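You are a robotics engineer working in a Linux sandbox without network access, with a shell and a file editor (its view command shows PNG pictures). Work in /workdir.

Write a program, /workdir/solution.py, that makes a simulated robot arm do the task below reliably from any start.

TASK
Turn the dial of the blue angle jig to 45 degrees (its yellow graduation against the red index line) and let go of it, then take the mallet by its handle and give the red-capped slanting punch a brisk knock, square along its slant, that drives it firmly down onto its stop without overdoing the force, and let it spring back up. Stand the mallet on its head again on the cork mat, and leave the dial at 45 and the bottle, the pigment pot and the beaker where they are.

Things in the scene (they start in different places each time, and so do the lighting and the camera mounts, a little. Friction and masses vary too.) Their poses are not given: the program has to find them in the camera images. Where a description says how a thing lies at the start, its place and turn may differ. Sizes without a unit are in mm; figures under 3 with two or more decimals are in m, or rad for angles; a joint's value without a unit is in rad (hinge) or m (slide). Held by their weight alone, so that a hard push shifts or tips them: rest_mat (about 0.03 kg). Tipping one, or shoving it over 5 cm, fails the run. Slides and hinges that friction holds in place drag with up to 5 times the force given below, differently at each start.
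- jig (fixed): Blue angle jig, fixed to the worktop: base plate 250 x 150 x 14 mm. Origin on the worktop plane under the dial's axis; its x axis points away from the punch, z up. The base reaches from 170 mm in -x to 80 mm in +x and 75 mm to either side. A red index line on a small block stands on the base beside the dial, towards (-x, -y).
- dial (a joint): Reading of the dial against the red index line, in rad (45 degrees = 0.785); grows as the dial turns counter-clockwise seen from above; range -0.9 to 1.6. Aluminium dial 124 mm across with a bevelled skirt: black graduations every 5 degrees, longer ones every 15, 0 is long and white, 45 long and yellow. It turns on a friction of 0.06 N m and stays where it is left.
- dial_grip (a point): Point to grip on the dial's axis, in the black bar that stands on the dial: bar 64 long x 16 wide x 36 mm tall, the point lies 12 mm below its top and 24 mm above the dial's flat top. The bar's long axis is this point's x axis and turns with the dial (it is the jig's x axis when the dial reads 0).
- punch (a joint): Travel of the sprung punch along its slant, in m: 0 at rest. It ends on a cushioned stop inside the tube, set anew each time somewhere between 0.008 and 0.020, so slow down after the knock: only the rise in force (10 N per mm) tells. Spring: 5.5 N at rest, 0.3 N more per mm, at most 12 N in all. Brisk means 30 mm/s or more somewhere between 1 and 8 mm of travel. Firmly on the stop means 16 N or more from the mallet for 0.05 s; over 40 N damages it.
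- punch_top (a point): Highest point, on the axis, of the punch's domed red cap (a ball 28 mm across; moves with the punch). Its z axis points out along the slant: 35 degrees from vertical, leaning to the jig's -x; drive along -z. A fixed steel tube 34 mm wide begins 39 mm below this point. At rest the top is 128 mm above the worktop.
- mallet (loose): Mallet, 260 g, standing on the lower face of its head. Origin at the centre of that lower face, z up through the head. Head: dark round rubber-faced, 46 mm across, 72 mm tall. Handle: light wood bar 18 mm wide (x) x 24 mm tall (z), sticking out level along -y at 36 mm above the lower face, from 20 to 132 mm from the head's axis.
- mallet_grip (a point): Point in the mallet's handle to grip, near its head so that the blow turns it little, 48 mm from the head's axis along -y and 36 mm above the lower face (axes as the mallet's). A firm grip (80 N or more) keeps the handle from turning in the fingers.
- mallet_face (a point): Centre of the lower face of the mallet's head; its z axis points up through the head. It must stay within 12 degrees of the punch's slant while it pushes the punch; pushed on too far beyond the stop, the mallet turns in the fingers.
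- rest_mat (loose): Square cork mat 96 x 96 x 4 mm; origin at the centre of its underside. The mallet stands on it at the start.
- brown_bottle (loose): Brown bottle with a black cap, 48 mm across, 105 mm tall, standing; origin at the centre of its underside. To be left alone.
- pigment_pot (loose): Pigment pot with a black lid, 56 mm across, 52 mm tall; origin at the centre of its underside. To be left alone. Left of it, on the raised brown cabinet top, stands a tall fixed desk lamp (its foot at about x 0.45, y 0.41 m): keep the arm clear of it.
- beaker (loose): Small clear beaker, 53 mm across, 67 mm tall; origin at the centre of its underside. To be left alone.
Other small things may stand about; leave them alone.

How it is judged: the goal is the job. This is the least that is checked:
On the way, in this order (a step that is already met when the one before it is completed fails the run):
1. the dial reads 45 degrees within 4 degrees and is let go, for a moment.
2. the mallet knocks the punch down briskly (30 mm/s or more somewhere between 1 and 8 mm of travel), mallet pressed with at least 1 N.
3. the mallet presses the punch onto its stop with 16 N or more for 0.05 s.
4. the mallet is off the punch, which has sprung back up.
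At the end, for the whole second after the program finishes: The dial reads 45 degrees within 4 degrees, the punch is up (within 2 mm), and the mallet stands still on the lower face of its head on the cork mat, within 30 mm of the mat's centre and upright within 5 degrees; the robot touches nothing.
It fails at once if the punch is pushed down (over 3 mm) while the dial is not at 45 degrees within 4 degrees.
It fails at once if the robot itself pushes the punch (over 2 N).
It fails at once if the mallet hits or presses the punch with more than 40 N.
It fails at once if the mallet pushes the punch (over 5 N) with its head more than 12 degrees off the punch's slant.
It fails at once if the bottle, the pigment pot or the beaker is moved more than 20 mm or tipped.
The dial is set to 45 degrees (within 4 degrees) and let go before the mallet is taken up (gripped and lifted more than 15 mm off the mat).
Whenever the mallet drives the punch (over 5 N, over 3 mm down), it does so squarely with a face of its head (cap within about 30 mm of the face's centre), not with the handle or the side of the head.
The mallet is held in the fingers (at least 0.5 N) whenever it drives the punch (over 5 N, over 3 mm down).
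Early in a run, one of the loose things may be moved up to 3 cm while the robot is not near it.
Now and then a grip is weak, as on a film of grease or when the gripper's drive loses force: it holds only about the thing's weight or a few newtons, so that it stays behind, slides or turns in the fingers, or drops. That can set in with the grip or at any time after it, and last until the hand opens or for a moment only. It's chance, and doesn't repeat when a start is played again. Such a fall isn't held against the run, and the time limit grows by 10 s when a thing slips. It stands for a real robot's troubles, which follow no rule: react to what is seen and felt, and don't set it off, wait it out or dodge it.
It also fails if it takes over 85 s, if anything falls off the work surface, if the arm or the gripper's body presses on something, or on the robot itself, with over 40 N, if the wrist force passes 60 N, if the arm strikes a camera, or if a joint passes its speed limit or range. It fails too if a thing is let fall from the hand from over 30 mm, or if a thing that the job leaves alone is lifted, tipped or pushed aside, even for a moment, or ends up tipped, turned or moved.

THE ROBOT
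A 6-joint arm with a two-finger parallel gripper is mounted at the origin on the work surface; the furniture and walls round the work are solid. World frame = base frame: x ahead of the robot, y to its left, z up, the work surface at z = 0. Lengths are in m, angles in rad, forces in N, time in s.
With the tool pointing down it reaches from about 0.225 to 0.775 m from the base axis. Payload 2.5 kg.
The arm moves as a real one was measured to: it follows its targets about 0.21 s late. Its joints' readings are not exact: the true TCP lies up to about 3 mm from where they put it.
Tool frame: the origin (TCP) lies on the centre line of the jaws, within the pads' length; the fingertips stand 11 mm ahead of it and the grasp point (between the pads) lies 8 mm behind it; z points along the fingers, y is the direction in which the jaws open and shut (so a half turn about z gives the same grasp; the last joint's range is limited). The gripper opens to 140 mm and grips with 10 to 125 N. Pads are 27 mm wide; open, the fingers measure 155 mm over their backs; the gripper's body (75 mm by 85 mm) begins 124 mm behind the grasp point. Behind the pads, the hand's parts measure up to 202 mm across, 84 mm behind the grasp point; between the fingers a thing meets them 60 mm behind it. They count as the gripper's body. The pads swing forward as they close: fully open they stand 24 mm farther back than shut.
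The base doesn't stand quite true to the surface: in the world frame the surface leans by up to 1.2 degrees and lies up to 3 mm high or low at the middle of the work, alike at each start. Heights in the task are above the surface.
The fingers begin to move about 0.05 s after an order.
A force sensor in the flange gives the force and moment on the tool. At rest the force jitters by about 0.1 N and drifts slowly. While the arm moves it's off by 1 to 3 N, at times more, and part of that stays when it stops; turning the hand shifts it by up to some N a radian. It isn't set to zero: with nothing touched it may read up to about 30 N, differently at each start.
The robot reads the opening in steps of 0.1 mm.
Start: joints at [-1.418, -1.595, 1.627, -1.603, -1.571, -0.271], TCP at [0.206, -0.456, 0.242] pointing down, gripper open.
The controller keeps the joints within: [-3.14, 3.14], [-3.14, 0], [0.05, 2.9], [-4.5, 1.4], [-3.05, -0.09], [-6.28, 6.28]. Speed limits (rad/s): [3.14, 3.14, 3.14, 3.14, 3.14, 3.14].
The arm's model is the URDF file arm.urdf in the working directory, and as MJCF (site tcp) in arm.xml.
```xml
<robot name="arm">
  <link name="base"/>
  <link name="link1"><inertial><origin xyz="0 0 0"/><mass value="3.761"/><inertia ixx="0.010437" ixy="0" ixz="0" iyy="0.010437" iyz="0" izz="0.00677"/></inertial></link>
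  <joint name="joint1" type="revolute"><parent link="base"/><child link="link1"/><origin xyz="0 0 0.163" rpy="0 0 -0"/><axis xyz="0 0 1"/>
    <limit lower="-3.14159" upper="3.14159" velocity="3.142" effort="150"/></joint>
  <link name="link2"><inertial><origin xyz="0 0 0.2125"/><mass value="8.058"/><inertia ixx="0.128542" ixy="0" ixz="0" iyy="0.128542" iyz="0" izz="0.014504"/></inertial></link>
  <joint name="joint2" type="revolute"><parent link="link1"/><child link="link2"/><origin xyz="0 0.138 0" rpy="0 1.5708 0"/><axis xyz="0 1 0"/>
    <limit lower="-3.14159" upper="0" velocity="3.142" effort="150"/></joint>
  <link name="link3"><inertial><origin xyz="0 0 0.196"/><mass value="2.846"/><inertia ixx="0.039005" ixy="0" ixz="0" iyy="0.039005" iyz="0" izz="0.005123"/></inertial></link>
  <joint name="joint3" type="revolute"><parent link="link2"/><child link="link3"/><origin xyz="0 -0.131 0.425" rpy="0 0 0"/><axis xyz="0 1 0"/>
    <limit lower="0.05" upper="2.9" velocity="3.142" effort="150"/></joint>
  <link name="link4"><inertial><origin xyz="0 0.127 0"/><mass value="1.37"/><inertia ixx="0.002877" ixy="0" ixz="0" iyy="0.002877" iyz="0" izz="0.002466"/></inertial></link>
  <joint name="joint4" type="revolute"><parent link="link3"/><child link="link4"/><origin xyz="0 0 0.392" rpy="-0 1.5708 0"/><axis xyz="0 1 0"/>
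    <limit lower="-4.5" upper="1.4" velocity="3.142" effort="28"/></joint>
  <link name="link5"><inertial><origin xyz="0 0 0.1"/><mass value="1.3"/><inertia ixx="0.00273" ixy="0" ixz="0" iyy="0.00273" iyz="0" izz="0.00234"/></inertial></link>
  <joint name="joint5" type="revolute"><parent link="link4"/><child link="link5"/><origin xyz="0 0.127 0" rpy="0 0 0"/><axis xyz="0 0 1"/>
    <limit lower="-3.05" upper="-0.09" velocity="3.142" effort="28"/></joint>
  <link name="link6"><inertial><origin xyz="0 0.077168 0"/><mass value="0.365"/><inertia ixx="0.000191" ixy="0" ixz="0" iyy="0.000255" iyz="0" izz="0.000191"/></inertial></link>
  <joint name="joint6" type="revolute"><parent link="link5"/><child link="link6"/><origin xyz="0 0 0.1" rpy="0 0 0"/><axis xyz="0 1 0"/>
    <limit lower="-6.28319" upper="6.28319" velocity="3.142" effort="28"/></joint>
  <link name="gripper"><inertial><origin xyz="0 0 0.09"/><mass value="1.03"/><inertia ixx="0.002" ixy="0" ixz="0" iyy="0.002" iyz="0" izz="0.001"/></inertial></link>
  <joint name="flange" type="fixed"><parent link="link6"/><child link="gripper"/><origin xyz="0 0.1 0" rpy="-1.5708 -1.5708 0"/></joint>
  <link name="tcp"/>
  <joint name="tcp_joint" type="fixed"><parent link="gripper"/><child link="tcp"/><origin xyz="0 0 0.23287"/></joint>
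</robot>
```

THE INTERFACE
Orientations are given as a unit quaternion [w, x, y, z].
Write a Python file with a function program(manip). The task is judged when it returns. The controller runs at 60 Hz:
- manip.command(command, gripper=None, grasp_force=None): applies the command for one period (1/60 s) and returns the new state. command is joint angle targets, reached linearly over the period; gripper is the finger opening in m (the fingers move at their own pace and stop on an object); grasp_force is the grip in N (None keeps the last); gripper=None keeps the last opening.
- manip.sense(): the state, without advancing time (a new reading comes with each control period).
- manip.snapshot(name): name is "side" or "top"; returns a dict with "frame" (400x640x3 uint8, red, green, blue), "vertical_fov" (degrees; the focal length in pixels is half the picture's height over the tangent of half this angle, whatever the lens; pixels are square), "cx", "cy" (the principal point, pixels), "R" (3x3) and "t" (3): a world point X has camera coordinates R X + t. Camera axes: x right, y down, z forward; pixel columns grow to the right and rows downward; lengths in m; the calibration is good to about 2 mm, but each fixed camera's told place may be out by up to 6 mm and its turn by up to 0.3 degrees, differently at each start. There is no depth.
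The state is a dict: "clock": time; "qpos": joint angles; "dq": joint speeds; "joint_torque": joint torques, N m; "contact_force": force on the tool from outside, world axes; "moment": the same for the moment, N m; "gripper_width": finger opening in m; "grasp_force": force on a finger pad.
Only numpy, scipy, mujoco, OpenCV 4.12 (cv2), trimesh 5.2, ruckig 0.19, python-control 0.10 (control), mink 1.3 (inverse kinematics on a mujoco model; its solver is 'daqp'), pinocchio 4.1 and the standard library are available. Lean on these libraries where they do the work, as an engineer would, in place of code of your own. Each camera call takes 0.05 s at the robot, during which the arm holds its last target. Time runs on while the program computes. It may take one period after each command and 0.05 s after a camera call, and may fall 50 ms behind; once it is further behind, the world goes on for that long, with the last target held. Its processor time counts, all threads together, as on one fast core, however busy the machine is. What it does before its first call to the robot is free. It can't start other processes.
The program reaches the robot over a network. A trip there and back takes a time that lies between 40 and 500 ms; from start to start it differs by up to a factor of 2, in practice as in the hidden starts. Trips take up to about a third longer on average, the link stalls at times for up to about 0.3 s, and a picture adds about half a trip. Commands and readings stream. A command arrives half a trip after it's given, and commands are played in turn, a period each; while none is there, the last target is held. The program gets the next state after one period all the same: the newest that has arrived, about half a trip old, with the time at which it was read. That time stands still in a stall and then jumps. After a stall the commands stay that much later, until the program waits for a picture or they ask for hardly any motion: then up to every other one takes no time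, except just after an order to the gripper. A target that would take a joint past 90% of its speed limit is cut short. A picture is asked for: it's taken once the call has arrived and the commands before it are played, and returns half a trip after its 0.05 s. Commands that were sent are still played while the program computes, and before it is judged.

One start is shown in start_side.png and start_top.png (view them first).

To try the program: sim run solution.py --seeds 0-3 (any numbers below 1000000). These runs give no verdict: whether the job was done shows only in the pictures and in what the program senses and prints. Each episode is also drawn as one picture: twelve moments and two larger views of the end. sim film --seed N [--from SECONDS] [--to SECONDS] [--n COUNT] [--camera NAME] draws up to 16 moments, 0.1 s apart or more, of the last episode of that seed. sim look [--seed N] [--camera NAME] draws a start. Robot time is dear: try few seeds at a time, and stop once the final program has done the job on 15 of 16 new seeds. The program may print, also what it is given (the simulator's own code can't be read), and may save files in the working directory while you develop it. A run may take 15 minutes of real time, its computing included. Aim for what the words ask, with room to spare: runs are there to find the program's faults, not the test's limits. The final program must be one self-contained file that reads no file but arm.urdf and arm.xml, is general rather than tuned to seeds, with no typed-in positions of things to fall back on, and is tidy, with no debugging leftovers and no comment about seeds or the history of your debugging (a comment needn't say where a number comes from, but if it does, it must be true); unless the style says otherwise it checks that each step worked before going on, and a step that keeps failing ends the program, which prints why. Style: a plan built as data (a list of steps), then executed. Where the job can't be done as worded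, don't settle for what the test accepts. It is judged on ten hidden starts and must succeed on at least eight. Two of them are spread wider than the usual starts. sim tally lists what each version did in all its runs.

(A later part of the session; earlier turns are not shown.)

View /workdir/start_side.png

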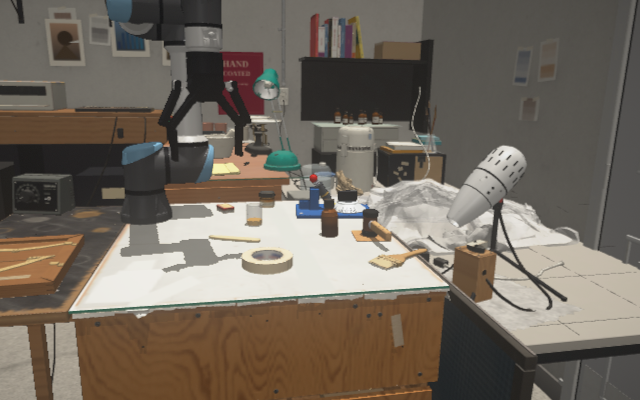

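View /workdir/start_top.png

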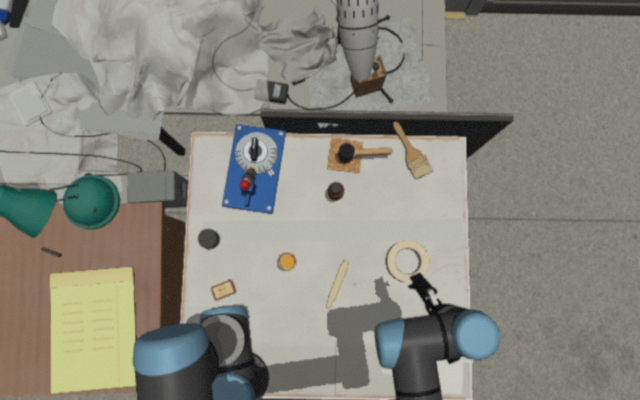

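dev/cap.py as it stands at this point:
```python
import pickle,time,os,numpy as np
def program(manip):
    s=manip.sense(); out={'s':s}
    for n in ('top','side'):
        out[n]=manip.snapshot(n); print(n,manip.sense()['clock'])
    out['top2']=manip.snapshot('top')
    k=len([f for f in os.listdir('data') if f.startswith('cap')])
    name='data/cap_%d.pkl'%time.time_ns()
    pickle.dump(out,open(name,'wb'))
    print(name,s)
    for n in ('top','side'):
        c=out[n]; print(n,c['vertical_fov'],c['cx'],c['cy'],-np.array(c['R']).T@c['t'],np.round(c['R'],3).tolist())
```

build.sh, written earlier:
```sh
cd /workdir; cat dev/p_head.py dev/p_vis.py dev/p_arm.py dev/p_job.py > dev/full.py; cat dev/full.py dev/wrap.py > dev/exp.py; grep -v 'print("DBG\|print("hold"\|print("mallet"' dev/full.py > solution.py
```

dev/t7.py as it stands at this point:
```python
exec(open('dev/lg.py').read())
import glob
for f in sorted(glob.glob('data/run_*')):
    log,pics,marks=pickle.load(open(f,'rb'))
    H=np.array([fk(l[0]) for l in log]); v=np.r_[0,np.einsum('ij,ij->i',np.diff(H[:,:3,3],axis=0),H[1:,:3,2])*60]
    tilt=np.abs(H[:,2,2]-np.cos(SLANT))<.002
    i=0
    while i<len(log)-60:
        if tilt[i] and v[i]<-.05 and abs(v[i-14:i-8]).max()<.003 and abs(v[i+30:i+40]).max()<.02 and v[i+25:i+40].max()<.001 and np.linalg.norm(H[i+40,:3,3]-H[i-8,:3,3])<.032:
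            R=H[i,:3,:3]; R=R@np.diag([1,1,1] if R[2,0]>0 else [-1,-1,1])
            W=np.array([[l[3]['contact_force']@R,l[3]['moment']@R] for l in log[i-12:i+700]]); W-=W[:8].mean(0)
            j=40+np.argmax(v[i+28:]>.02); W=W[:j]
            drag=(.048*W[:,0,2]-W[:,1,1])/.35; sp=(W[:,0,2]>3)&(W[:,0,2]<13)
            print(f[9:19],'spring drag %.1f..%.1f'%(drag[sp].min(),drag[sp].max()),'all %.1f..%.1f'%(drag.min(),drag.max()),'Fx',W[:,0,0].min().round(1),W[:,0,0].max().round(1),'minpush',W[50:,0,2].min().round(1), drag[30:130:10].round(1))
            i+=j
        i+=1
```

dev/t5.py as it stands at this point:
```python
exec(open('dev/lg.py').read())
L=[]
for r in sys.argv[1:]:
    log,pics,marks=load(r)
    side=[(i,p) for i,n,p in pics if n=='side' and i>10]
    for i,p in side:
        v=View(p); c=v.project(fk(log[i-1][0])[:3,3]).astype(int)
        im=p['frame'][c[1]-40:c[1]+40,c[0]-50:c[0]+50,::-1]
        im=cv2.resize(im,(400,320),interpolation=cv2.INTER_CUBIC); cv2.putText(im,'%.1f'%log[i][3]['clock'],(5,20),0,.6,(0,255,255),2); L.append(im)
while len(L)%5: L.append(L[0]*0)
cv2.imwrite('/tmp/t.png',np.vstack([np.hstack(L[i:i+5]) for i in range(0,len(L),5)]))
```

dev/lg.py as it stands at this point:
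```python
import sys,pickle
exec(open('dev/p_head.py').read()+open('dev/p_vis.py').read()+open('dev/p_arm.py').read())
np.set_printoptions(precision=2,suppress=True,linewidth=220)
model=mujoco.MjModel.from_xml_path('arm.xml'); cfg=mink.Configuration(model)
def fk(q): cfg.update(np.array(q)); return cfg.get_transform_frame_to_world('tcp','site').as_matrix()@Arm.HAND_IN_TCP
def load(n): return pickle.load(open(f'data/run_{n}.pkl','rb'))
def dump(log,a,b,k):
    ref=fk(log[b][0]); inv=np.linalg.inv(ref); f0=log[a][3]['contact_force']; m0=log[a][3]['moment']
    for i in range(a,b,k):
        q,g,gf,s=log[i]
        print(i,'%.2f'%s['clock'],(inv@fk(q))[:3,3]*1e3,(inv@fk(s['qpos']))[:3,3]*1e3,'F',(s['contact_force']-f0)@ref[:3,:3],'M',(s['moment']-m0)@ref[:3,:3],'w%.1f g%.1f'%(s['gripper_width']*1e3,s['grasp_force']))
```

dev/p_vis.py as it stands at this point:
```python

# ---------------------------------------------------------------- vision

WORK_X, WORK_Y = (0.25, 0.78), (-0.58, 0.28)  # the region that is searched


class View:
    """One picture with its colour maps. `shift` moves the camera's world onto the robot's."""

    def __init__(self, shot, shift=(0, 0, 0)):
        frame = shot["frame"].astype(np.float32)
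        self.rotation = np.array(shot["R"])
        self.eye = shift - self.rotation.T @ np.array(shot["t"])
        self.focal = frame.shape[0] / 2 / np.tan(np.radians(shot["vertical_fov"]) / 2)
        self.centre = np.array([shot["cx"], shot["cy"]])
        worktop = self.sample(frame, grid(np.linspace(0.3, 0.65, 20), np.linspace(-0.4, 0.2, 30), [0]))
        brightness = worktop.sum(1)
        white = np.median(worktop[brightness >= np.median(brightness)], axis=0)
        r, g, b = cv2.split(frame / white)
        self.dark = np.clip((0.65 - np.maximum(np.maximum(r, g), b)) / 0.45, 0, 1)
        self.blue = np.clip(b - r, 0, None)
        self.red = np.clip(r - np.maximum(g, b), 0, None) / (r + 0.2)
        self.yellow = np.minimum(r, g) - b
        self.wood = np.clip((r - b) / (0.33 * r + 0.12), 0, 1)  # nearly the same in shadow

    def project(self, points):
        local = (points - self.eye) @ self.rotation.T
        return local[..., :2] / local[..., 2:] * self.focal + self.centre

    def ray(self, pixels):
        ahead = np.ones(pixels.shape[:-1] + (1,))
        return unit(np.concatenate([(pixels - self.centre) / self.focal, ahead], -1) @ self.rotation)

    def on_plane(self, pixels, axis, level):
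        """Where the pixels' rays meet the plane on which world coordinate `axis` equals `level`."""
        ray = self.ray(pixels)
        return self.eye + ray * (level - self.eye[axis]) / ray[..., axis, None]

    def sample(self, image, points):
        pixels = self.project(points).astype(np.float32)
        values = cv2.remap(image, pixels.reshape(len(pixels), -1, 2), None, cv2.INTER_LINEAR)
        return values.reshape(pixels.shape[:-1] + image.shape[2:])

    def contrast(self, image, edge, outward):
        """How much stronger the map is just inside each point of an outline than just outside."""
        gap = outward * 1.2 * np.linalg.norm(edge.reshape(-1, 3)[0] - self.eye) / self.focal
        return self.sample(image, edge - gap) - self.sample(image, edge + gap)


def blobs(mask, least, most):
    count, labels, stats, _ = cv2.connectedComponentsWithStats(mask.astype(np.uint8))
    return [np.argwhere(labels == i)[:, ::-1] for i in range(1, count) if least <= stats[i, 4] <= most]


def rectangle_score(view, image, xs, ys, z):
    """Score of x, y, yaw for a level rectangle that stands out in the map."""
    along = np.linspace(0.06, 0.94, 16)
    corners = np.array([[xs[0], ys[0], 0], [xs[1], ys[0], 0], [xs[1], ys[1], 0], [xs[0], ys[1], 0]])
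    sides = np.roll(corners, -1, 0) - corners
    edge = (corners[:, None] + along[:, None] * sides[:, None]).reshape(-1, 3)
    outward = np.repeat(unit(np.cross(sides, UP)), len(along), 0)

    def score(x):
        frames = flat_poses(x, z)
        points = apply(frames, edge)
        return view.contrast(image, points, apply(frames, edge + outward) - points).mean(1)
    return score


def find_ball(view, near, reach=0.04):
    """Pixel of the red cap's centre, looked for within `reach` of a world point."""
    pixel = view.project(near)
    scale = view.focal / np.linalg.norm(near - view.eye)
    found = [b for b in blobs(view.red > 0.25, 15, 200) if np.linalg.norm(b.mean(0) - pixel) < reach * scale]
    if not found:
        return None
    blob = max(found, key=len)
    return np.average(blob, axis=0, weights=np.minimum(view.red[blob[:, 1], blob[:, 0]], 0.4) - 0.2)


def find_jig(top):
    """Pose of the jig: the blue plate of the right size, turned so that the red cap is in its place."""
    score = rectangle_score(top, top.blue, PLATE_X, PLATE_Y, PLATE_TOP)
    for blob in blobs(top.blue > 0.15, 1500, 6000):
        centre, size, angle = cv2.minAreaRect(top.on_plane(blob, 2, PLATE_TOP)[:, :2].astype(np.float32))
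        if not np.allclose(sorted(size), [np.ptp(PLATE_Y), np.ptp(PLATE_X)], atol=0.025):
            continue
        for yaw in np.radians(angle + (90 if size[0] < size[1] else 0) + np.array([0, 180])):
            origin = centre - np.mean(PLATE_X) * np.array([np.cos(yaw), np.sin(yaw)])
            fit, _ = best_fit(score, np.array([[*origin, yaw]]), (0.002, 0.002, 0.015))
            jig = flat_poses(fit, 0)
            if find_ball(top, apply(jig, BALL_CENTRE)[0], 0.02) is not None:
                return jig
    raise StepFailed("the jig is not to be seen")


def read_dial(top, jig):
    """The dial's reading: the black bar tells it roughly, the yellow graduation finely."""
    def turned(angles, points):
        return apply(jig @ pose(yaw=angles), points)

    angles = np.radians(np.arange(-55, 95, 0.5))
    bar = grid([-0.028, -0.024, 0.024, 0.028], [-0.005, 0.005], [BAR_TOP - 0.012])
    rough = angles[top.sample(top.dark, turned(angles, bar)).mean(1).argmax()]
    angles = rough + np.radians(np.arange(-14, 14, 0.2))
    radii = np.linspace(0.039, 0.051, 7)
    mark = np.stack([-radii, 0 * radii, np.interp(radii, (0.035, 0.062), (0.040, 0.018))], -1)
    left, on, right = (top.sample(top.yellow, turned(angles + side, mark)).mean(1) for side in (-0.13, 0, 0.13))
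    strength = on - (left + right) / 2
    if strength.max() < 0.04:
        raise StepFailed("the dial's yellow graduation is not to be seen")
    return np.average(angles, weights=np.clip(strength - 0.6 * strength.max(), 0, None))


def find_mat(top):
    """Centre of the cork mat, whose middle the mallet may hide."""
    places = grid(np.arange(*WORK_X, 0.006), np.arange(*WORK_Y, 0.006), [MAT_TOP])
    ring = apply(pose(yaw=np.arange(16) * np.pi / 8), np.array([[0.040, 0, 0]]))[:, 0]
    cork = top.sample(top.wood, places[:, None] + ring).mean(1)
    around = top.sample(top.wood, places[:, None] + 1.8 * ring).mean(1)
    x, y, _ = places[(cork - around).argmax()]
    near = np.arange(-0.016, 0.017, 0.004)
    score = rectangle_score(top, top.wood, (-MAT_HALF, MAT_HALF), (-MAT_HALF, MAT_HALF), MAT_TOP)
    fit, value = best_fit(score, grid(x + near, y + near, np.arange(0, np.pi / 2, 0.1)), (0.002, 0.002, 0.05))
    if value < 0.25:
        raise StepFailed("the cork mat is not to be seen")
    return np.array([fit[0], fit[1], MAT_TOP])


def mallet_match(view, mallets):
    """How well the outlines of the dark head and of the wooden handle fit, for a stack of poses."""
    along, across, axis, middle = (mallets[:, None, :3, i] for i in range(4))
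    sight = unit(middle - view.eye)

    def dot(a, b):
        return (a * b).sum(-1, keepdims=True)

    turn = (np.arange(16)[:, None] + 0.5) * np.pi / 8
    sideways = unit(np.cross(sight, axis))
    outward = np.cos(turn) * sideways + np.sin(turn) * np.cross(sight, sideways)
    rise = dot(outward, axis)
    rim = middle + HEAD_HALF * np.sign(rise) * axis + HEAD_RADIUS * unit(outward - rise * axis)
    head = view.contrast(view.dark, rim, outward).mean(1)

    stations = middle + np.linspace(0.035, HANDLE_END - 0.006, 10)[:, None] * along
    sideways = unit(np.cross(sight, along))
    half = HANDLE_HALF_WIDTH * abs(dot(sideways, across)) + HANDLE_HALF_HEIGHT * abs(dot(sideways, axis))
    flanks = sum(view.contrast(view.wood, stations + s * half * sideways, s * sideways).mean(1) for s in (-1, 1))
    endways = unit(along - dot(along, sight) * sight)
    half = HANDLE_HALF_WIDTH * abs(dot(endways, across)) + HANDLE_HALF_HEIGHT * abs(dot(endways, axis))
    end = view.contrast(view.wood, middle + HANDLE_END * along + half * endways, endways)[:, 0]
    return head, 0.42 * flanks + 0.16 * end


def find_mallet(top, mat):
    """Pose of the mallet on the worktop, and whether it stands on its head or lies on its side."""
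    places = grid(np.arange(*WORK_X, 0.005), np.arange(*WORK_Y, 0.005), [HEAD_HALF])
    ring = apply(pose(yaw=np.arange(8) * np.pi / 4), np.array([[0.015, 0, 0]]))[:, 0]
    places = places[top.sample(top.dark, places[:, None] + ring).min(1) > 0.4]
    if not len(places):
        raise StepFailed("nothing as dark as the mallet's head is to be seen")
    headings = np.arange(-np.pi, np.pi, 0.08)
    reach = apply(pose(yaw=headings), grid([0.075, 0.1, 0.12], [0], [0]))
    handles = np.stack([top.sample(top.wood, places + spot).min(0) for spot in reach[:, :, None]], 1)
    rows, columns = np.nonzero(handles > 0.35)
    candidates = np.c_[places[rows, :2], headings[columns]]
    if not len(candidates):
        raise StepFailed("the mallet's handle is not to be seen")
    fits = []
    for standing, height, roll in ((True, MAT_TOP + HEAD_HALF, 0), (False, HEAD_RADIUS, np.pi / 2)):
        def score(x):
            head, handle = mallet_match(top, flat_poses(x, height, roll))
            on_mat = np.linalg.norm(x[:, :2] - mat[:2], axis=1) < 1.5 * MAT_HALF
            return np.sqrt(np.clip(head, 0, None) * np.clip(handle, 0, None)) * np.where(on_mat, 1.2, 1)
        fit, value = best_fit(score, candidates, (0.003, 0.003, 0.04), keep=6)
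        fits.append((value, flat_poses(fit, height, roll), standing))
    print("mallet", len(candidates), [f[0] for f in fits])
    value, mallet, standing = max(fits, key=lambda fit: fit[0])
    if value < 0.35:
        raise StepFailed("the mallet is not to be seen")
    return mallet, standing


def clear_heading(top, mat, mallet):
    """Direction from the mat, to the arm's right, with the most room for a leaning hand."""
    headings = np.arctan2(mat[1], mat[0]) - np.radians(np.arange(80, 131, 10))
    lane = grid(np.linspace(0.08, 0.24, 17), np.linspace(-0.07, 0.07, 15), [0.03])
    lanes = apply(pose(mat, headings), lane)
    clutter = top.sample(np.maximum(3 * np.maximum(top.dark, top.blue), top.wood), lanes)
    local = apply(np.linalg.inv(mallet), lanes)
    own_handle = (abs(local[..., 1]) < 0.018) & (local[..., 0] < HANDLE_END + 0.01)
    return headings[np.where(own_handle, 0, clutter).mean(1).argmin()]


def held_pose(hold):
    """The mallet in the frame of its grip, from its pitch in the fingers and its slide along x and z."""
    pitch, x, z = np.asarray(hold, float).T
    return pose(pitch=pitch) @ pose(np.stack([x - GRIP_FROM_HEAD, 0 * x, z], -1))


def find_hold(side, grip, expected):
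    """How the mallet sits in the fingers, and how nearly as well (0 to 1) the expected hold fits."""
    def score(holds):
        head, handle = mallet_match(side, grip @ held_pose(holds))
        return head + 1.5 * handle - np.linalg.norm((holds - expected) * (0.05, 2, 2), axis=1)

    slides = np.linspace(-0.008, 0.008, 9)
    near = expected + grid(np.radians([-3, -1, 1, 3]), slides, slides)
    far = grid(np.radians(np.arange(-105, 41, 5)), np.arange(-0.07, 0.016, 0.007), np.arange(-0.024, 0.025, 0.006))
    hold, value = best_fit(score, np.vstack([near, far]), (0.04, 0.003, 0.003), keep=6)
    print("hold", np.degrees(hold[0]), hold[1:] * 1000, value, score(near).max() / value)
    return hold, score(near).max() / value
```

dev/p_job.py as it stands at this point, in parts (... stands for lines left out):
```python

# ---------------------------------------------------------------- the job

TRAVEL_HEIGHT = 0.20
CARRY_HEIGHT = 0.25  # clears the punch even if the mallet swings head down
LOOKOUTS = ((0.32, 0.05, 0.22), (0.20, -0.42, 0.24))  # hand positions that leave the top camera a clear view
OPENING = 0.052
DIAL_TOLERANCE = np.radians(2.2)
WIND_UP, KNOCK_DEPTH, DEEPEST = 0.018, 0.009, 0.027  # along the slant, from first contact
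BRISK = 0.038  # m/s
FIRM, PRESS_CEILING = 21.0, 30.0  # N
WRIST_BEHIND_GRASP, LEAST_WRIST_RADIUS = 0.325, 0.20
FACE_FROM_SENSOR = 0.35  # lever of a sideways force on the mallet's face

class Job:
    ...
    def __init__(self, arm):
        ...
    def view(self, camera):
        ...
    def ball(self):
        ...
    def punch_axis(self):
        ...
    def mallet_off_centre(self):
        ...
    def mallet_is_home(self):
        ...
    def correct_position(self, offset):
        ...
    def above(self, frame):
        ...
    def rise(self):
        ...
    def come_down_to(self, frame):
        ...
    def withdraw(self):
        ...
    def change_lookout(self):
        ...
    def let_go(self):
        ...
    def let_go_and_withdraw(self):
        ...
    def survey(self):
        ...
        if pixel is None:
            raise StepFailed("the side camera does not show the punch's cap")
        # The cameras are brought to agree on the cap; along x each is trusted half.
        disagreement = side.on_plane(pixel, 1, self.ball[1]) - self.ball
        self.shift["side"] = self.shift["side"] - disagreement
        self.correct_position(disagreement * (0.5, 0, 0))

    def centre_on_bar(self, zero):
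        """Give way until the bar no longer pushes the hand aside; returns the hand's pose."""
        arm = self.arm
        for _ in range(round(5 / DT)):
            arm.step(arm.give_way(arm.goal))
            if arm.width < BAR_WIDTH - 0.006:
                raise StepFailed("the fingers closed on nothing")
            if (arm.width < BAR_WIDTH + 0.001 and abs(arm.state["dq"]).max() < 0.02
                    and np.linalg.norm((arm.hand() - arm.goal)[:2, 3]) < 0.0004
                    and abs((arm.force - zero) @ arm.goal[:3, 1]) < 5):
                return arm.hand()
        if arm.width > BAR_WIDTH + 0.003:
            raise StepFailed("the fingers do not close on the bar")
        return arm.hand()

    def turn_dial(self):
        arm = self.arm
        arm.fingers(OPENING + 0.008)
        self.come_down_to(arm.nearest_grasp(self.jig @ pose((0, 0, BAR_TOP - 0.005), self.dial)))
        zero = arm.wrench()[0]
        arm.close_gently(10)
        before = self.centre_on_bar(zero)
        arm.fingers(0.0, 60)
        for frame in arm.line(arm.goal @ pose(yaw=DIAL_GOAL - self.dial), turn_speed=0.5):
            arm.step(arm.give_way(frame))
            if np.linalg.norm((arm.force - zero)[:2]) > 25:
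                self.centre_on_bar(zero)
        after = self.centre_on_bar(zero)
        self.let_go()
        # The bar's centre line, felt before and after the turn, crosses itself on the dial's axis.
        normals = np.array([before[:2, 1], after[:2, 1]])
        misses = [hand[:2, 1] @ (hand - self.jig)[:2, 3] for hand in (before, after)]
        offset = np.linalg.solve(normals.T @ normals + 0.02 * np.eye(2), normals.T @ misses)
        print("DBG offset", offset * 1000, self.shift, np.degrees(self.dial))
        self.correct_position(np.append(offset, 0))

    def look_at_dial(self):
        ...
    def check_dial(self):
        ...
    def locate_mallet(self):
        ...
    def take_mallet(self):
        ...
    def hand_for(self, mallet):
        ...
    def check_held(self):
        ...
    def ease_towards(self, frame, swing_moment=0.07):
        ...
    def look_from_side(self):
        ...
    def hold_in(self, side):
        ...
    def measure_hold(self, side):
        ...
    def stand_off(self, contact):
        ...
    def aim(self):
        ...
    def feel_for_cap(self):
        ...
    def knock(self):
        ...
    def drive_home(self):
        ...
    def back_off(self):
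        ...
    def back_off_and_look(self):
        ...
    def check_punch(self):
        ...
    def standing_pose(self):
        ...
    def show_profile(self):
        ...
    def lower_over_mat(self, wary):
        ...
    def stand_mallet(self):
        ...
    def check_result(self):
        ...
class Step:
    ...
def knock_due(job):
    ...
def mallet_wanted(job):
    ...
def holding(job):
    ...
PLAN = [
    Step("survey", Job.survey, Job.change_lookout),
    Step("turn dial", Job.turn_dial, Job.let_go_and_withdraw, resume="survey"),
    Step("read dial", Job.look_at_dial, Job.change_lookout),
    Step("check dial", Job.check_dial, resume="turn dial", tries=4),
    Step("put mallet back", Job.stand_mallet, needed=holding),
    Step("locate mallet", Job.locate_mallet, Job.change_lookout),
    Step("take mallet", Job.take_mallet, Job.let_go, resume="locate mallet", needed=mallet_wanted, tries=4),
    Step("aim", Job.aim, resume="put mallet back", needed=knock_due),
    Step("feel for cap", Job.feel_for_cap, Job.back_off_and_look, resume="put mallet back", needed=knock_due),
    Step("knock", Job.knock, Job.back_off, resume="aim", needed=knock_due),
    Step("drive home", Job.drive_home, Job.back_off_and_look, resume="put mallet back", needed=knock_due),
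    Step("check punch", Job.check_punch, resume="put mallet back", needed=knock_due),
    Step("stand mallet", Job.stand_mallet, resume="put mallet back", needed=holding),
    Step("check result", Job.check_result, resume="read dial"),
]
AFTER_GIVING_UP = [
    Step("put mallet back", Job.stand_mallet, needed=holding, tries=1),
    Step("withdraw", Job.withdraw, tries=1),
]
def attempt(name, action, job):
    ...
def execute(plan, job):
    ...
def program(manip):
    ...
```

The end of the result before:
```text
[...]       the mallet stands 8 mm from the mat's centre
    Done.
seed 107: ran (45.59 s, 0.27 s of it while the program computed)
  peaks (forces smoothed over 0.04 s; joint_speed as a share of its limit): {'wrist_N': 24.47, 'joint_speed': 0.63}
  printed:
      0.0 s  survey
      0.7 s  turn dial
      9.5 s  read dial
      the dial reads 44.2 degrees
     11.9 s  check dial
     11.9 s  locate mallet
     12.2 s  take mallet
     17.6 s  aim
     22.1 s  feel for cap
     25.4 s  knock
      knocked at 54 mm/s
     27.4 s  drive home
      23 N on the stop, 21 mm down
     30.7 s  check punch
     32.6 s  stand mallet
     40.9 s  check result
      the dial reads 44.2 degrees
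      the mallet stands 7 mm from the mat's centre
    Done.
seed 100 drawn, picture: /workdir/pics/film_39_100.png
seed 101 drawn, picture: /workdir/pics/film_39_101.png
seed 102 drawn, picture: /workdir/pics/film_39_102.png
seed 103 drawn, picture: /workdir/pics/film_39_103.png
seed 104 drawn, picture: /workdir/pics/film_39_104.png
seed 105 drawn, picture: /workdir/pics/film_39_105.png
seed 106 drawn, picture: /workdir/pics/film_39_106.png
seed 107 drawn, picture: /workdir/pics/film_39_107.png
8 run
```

```bash
cd /workdir; cat > dev/t10.py <<'E'
exec(open('dev/lg.py').read())
import glob
acc=[];R=[]
for f in sorted(glob.glob('data/run_*'))[1:]:
    log,pics,marks=pickle.load(open(f,'rb')); T=[p for i,n,p in pics if n=='top']
    j=find_jig(View(T[0])); v=View(T[1])
    ang=np.radians(np.arange(-10,10,.1))
    def peak(img,pts,base):
        s=v.sample(img,apply(j@pose(yaw=base+ang),pts)).mean(1); s=s-s.min(); return np.degrees(np.average(ang,weights=np.clip(s-.6*s.max(),0,None)))
    rr=np.linspace(.054,.060,4)
    outer=peak(v.yellow,np.c_[-rr,0*rr,np.interp(rr,(.035,.062),(.04,.018))],DIAL_GOAL)
    idx=peak(v.red,grid([-.072,-.075,-.078],[0],[.02]),DIAL_GOAL)
    i=[k for k,l in enumerate(log) if l[1]==0.052][0]
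    hy=(np.degrees(yaw_of(fk(log[i][3]['qpos']))-yaw_of(j))+90)%180-90
    R.append([np.degrees(read_dial(v,j))-45,outer,idx,hy-45]); print(f[9:19],np.array(R[-1]))
    gx,gy=np.meshgrid(np.arange(-.09,.07,.0002),np.arange(.04,-.04,-.0002)); r=np.hypot(gx,gy)
    g=apply(j@pose(yaw=DIAL_GOAL),np.stack([gx,gy,np.interp(r,(.035,.062),(.04,.019))],-1).reshape(-1,3)).reshape(*gx.shape,3)
    acc.append(v.sample(T[1]['frame'].astype(np.float32),g))
print(np.mean(R,0),np.std(R,0))
im=np.mean(acc,0)[...,::-1].astype(np.uint8).copy(); im[200,::6]=(0,255,0); cv2.imwrite('/tmp/t.png',cv2.resize(im,None,fx=2,fy=2))
E
python dev/t10.py
```

View /tmp/t.png

```text
7866261239 [-0.88 -0.61  0.08 -0.11]
7870440766 [-0.42  0.25  0.64 -0.12]
7870689596 [-0.25 -0.15  0.2  -0.06]
7871317796 [-1.27 -0.71 -0.04 -0.09]
8070355725 [-0.9  -0.73 -0.11 -0.12]
8072460306 [-0.61 -0.43  0.01 -0.02]
8074652960 [-1.16 -1.16 -0.16 -0.12]
8135738505 [-0.77 -0.56 -0.53 -0.11]
8141921697 [-0.74 -0.57 -0.69 -0.11]
8145679901 [-0.35 -0.1   0.01 -0.01]
8437604135 [ 0.5   0.48  0.6  -0.11]
8518420218 [-0.55 -0.37 -0.34 -0.11]
8696748255 [-0.98 -0.91 -0.34 -0.1 ]
8965226874 [ 0.52  0.51  0.67 -0.11]
9058651976 [-0.6  -0.44 -0.39 -0.13]
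9236666415 [-0.6  -0.44 -0.39 -0.13]
9352805043 [-1.01 -0.82 -0.62 -0.13]
9368790504 [-0.78 -0.94 -0.63 -0.05]
[-0.6  -0.43 -0.11 -0.1 ] [0.47 0.46 0.42 0.04]
```

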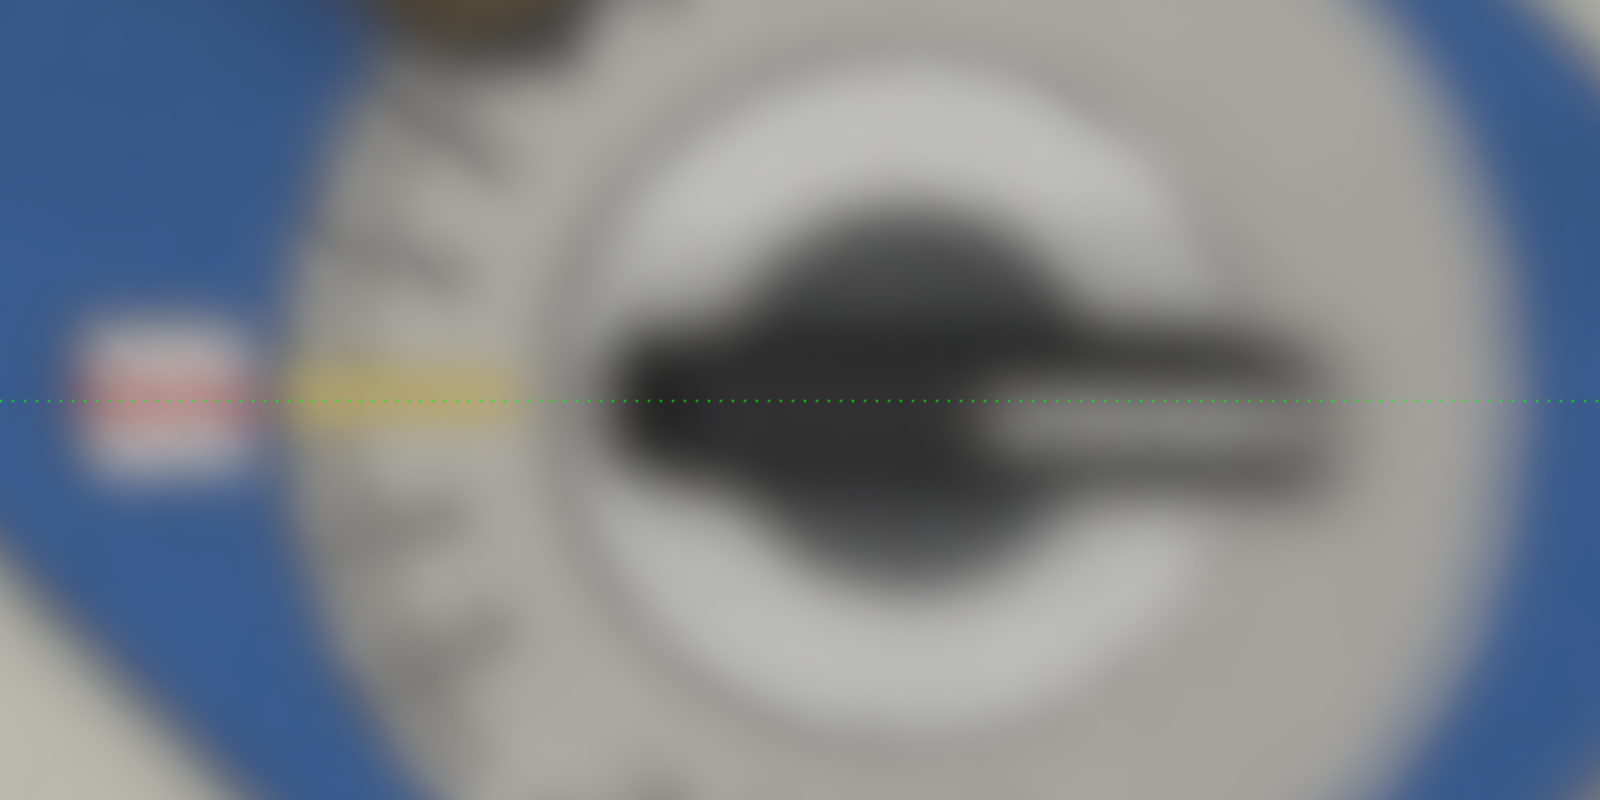

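```bash
cd /workdir; python - <<'E'
s=open('dev/p_vis.py').read()
a=s.index("def read_dial"); b=s.index("def find_mat")
s=s[:a]+'''def read_dial(top, jig):
    """The dial's reading: roughly from the black bar, finely from the yellow graduation and the red index."""
    def mean_at(image, points, angles):
        return top.sample(image, apply(jig @ pose(yaw=angles), points)).mean(1)

    def line_angle(image, points, near, name):
        angles = near + np.radians(np.arange(-14, 14, 0.2))
        left, on, right = (mean_at(image, points, angles + side) for side in (-0.13, 0, 0.13))
        strength = on - (left + right) / 2
        if strength.max() < 0.04:
            raise StepFailed(f"the {name} is not to be seen")
        return np.average(angles, weights=np.clip(strength - 0.6 * strength.max(), 0, None))

    angles = np.radians(np.arange(-55, 95, 0.5))
    bar = grid([-0.028, -0.024, 0.024, 0.028], [-0.005, 0.005], [BAR_TOP - 0.012])
    rough = angles[mean_at(top.dark, bar, angles).argmax()]
    radii = np.linspace(0.039, 0.051, 7)
    graduation = np.stack([-radii, 0 * radii, np.interp(radii, (0.035, 0.062), (0.040, 0.018))], -1)
    index = grid([-0.069, -0.072, -0.075, -0.078], [0], [0.020])
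    return (DIAL_GOAL + line_angle(top.yellow, graduation, rough, "yellow graduation")
            - line_angle(top.red, index, DIAL_GOAL, "red index line"))


'''+s[b:]
open('dev/p_vis.py','w').write(s)
s=open('dev/p_job.py').read()
s=s.replace('''< 0.0004
                    and abs((arm.force - zero) @ arm.goal[:3, 1]) < 5):''','''< 0.0004):''').replace("centre_on_bar(self, zero)","centre_on_bar(self)").replace("centre_on_bar(zero)","centre_on_bar()").replace("np.radians(2.2)","np.radians(2.5)")
open('dev/p_job.py','w').write(s)
E
sh dev/build.sh; cat > dev/t11.py <<'E'
exec(open('dev/lg.py').read().replace("open('dev/p_vis.py').read()","open('dev/p_vis.py').read().replace('if strength.max() < 0.04','S.append(strength.max())\\n        if strength.max() < 0.04')"))
import glob
S=[];R=[]
for f in sorted(glob.glob('data/run_*'))[1:]:
    log,pics,marks=pickle.load(open(f,'rb')); T=[p for i,n,p in pics if n=='top']
    j=find_jig(View(T[0])); R.append(np.degrees([read_dial(View(t),j) for t in T[:2]]))
print(np.array(R).T); print(np.sort(S[::2])[:6],np.sort(S[1::2])[:6])
E
python dev/t11.py
```

```text
[[ -6.9  -13.01 -25.32   6.58  -6.15   6.96   0.01   2.68 -23.74 -14.56  -0.98 -16.52  -1.11  -0.98 -16.52 -16.52   8.45 -22.63]
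 [ 44.11  43.97  44.65  43.75  44.34  44.35  44.18  44.75  44.74  44.52  44.92  44.73  44.34  44.91  44.7   44.7   44.49  44.88]]
[0.13 0.14 0.15 0.16 0.16 0.16] [0.08 0.09 0.09 0.1  0.1  0.1 ]
```

```bash
cd /workdir; sim run solution.py --seeds 200-207 | grep -v "^ *[0-9.]* s  \(survey\|read dial\|check dial\|locate\|aim\|feel\|knock\|drive\|check\|stand\)"
```

```text
seed 200: ran (38.66 s, 0.2 s of it while the program computed)
  peaks (forces smoothed over 0.04 s; joint_speed as a share of its limit): {'wrist_N': 22.11, 'joint_speed': 0.48}
  printed:
      0.5 s  turn dial
      the dial reads 44.2 degrees
     10.8 s  take mallet
      knocked at 54 mm/s
      24 N on the stop, 13 mm down
      the dial reads 44.3 degrees
      the mallet stands 7 mm from the mat's centre
    Done.
seed 201: ran (41.42 s, 0.26 s of it while the program computed)
  peaks (forces smoothed over 0.04 s; joint_speed as a share of its limit): {'wrist_N': 22.58, 'joint_speed': 0.51}
  printed:
      0.6 s  turn dial
      the dial reads 44.6 degrees
     11.1 s  take mallet
      knocked at 57 mm/s
      25 N on the stop, 17 mm down
      the dial reads 44.5 degrees
      the mallet stands 8 mm from the mat's centre
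    Done.
seed 202: ran (40.23 s, 0.43 s of it while the program computed)
  peaks (forces smoothed over 0.04 s; joint_speed as a share of its limit): {'wrist_N': 22.34, 'joint_speed': 0.43}
  printed:
      0.9 s  turn dial
      the dial reads 44.3 degrees
     11.7 s  take mallet
      knocked at 57 mm/s
      24 N on the stop, 16 mm down
      the dial reads 44.4 degrees
      the mallet stands 1 mm from the mat's centre
    Done.
seed 203: ran (40.88 s, 0.29 s of it while the program computed)
  peaks (forces smoothed over 0.04 s; joint_speed as a share of its limit): {'wrist_N': 23.17, 'joint_speed': 0.5}
  printed:
      0.6 s  turn dial
      the dial reads 44.8 degrees
     11.6 s  take mallet
      knocked at 57 mm/s
      24 N on the stop, 15 mm down
      the dial reads 44.8 degrees
      the mallet stands 8 mm from the mat's centre
    Done.
seed 204: ran (45.48 s, 0.34 s of it while the program computed)
  peaks (forces smoothed over 0.04 s; joint_speed as a share of its limit): {'wrist_N': 28.25, 'joint_speed': 0.49}
  printed:
      0.8 s  turn dial
      the dial reads 44.6 degrees
     12.3 s  take mallet
      knocked at 55 mm/s
      25 N on the stop, 20 mm down
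      the dial reads 44.5 degrees
      the mallet stands 8 mm from the mat's centre
    Done.
seed 205: ran (46.65 s, 0.35 s of it while the program computed)
  peaks (forces smoothed over 0.04 s; joint_speed as a share of its limit): {'wrist_N': 23.57, 'joint_speed': 0.46}
  printed:
      0.4 s  turn dial
      the dial reads 44.3 degrees
     10.0 s  take mallet
      failed: the mallet's head did not come up with the hand
     15.4 s  recover
     17.9 s  take mallet
      knocked at 56 mm/s
      24 N on the stop, 22 mm down
      the dial reads 44.5 degrees
      the mallet stands 8 mm from the mat's centre
    Done.
seed 206: ran (39.09 s, 0.23 s of it while the program computed)
  peaks (forces smoothed over 0.04 s; joint_speed as a share of its limit): {'wrist_N': 22.04, 'joint_speed': 0.54}
  printed:
      0.5 s  turn dial
      the dial reads 43.9 degrees
     11.0 s  take mallet
      knocked at 50 mm/s
      25 N on the stop, 19 mm down
      the dial reads 43.8 degrees
      the mallet stands 9 mm from the mat's centre
    Done.
seed 207: ran (39.58 s, 0.17 s of it while the program computed)
  peaks (forces smoothed over 0.04 s; joint_speed as a share of its limit): {'wrist_N': 23.29, 'joint_speed': 0.57}
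  printed:
      0.5 s  turn dial
      the dial reads 44.7 degrees
     10.6 s  take mallet
      knocked at 56 mm/s
      25 N on the stop, 16 mm down
      the dial reads 44.7 degrees
      the mallet stands 5 mm from the mat's centre
    Done.
seed 200 drawn, picture: /workdir/pics/film_47_200.png
seed 201 drawn, picture: /workdir/pics/film_47_201.png
seed 202 drawn, picture: /workdir/pics/film_47_202.png
seed 203 drawn, picture: /workdir/pics/film_47_203.png
seed 204 drawn, picture: /workdir/pics/film_47_204.png
seed 205 drawn, picture: /workdir/pics/film_47_205.png
seed 206 drawn, picture: /workdir/pics/film_47_206.png
seed 207 drawn, picture: /workdir/pics/film_47_207.png
8 run
```

```bash
cd /workdir; sim run solution.py --seeds 208-215 | grep -v "^ *[0-9.]* s  \(survey\|read dial\|check dial\|locate\|aim\|feel\|knock\|drive\|check\|stand\)"
```

```text
seed 208: ran (50.63 s, 0.28 s of it while the program computed)
  peaks (forces smoothed over 0.04 s; joint_speed as a share of its limit): {'wrist_N': 23.1, 'joint_speed': 0.48}
  printed:
      0.7 s  turn dial
      the dial reads 44.3 degrees
     11.0 s  take mallet
      failed: the fingers have no firm hold of the handle
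     16.8 s  recover
     19.7 s  take mallet
      knocked at 54 mm/s
      25 N on the stop, 20 mm down
      the dial reads 44.2 degrees
      the mallet stands 7 mm from the mat's centre
    Done.
seed 209: ran (40.33 s, 0.09 s of it while the program computed)
  peaks (forces smoothed over 0.04 s; joint_speed as a share of its limit): {'wrist_N': 22.93, 'joint_speed': 0.59}
  printed:
      0.5 s  turn dial
      the dial reads 44.8 degrees
     11.3 s  take mallet
      knocked at 55 mm/s
      26 N on the stop, 19 mm down
      the dial reads 44.8 degrees
      the mallet stands 8 mm from the mat's centre
    Done.
seed 210: ran (8.65 s)
  peaks (forces smoothed over 0.04 s; joint_speed as a share of its limit): {'wrist_N': 1.81, 'joint_speed': 0.52}
  printed:
      failed: the red index line is not to be seen
      0.6 s  recover
      failed: the red index line is not to be seen
      3.1 s  recover
      failed: the red index line is not to be seen
      5.5 s  recover
    Giving up: 'survey' failed 3 times; last because the red index line is not to be seen.
      7.1 s  withdraw
seed 211: ran (40.81 s, 0.29 s of it while the program computed)
  peaks (forces smoothed over 0.04 s; joint_speed as a share of its limit): {'wrist_N': 23.42, 'joint_speed': 0.53}
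  printed:
      0.5 s  turn dial
      the dial reads 44.6 degrees
     11.0 s  take mallet
      knocked at 53 mm/s
      25 N on the stop, 12 mm down
      the dial reads 44.5 degrees
      the mallet stands 8 mm from the mat's centre
    Done.
seed 212: ran (63.29 s, 0.15 s of it while the program computed)
  peaks (forces smoothed over 0.04 s; joint_speed as a share of its limit): {'wrist_N': 45.75, 'joint_speed': 0.54}
  printed:
      0.7 s  turn dial
      the dial reads 44.3 degrees
     11.7 s  take mallet
      knocked at 56 mm/s
      23 N on the stop, 12 mm down
      the dial reads 44.4 degrees
      the mallet stands 5 mm from the mat's centre
    Done.
seed 213: ran (36.36 s, 0.3 s of it while the program computed)
  peaks (forces smoothed over 0.04 s; joint_speed as a share of its limit): {'wrist_N': 21.24, 'joint_speed': 0.48}
  printed:
      0.7 s  turn dial
      the dial reads 44.7 degrees
      9.9 s  take mallet
      knocked at 56 mm/s
      24 N on the stop, 13 mm down
      the dial reads 44.8 degrees
      the mallet stands 7 mm from the mat's centre
    Done.
seed 214: ran (40.17 s, 0.27 s of it while the program computed)
  peaks (forces smoothed over 0.04 s; joint_speed as a share of its limit): {'wrist_N': 28.15, 'joint_speed': 0.62}
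  printed:
      0.5 s  turn dial
      the dial reads 44.4 degrees
     10.6 s  take mallet
      knocked at 57 mm/s
      24 N on the stop, 12 mm down
      the dial reads 44.5 degrees
      the mallet stands 9 mm from the mat's centre
    Done.
seed 215: ran (37.01 s, 0.32 s of it while the program computed)
  peaks (forces smoothed over 0.04 s; joint_speed as a share of its limit): {'wrist_N': 21.36, 'joint_speed': 0.47}
  printed:
      0.4 s  turn dial
      the dial reads 44.2 degrees
     10.3 s  take mallet
      knocked at 54 mm/s
      23 N on the stop, 11 mm down
      the dial reads 44.3 degrees
      the mallet stands 8 mm from the mat's centre
    Done.
seed 208 drawn, picture: /workdir/pics/film_55_208.png
seed 209 drawn, picture: /workdir/pics/film_55_209.png
seed 210 drawn, picture: /workdir/pics/film_55_210.png
seed 211 drawn, picture: /workdir/pics/film_55_211.png
seed 212 drawn, picture: /workdir/pics/film_55_212.png
seed 213 drawn, picture: /workdir/pics/film_55_213.png
seed 214 drawn, picture: /workdir/pics/film_55_214.png
seed 215 drawn, picture: /workdir/pics/film_55_215.png
8 run
```

View /workdir/pics/film_55_212.png

View /workdir/pics/film_55_210.png

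```bash
cd /workdir; ls /tmp/bash_jobs.*/ | tail -3; sim run dev/cap.py --seeds 210 | grep -i "data/" | cut -c1-50; sim run dev/exp.py --seeds 212
```

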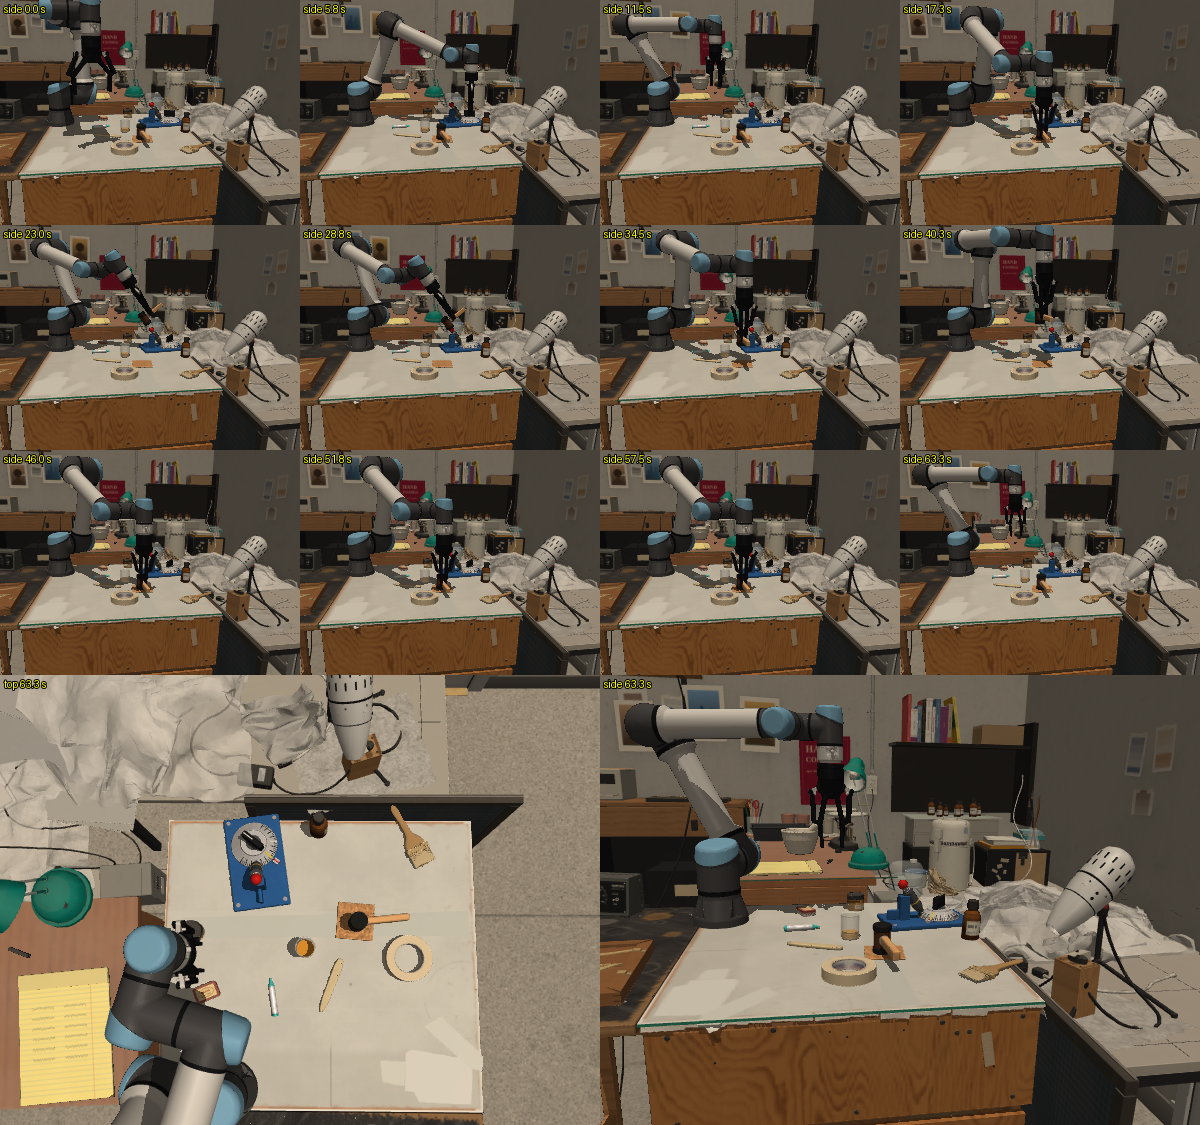

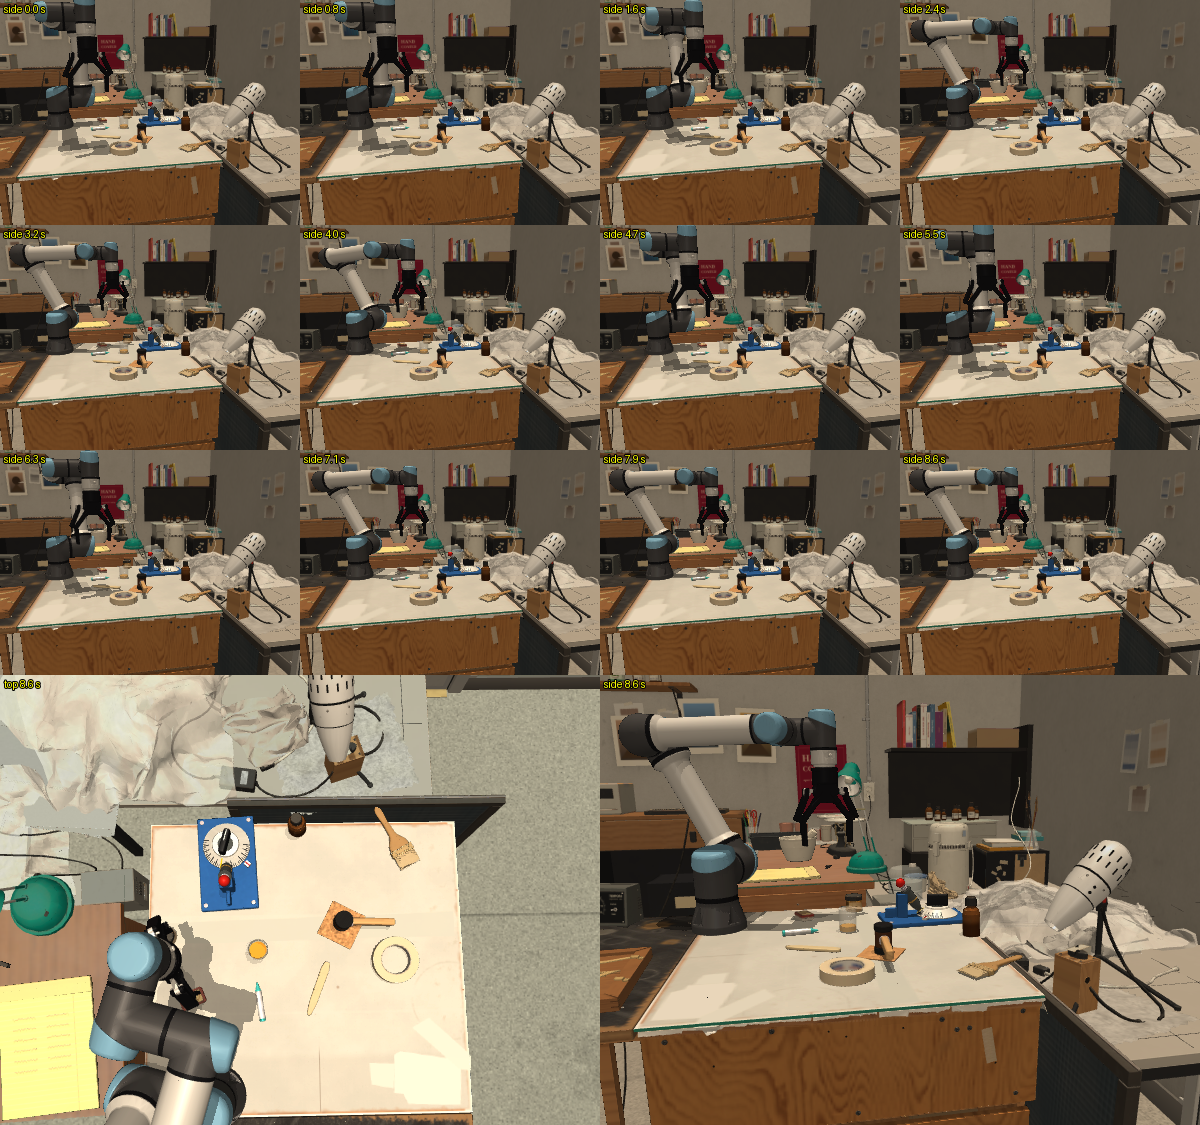

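```text
352f8be7a191
    data/cap_1799220927194636710.pkl {'clock': 0.0
seed 212: ran (43.49 s, 0.37 s of it while the program computed)
  peaks (forces smoothed over 0.04 s; joint_speed as a share of its limit): {'wrist_N': 23.19, 'joint_speed': 0.47}
  printed:
      0.0 s  survey
      0.7 s  turn dial
    DBG offset [-2.9746  3.5492] {'top': array([0.0002, 0.    , 0.    ]), 'side': array([-0.0002, -0.    ,  0.0075])} -19.64024101147837
      8.8 s  read dial
      the dial reads 44.3 degrees
     11.3 s  check dial
     11.3 s  locate mallet
    mallet 1156 [np.float64(0.5316998362541199), np.float64(0.2458433210849762)]
     11.7 s  take mallet
    DBG moment 0.10819851213370926 0.013365 124.52961994764337
     18.2 s  aim
    hold 0.283425461093044 [2.68 1.5 ] 1.4312409999316693 0.9759713235981499
     21.6 s  feel for cap
    DBG peak 0.03805970878382287
    DBG contact -0.6747799620054737
     25.3 s  knock
      knocked at 56 mm/s
     27.4 s  drive home
      25 N on the stop, 12 mm down
     28.7 s  check punch
    hold 0.14591559026164647 [1.93 1.86] 1.371510959157754 0.9793278691326402
     30.7 s  stand mallet
    hold 0.8479775367936184 [-1.71  0.93] 1.0850136064050167 0.9675157655641831
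    DBG peak 0.038749647157975
    DBG down 0.6523590050716912
     38.8 s  check result
      the dial reads 44.3 degrees
    mallet 1164 [np.float64(0.5431034445762634), np.float64(0.2439652979373932)]
    DBG final [-5.74  0.31 36.  ]
      the mallet stands 6 mm from the mat's centre
    Done.
    LOG data/run_1042744405.pkl
seed 212 drawn, picture: /workdir/pics/film_57_212.png
1 run
```

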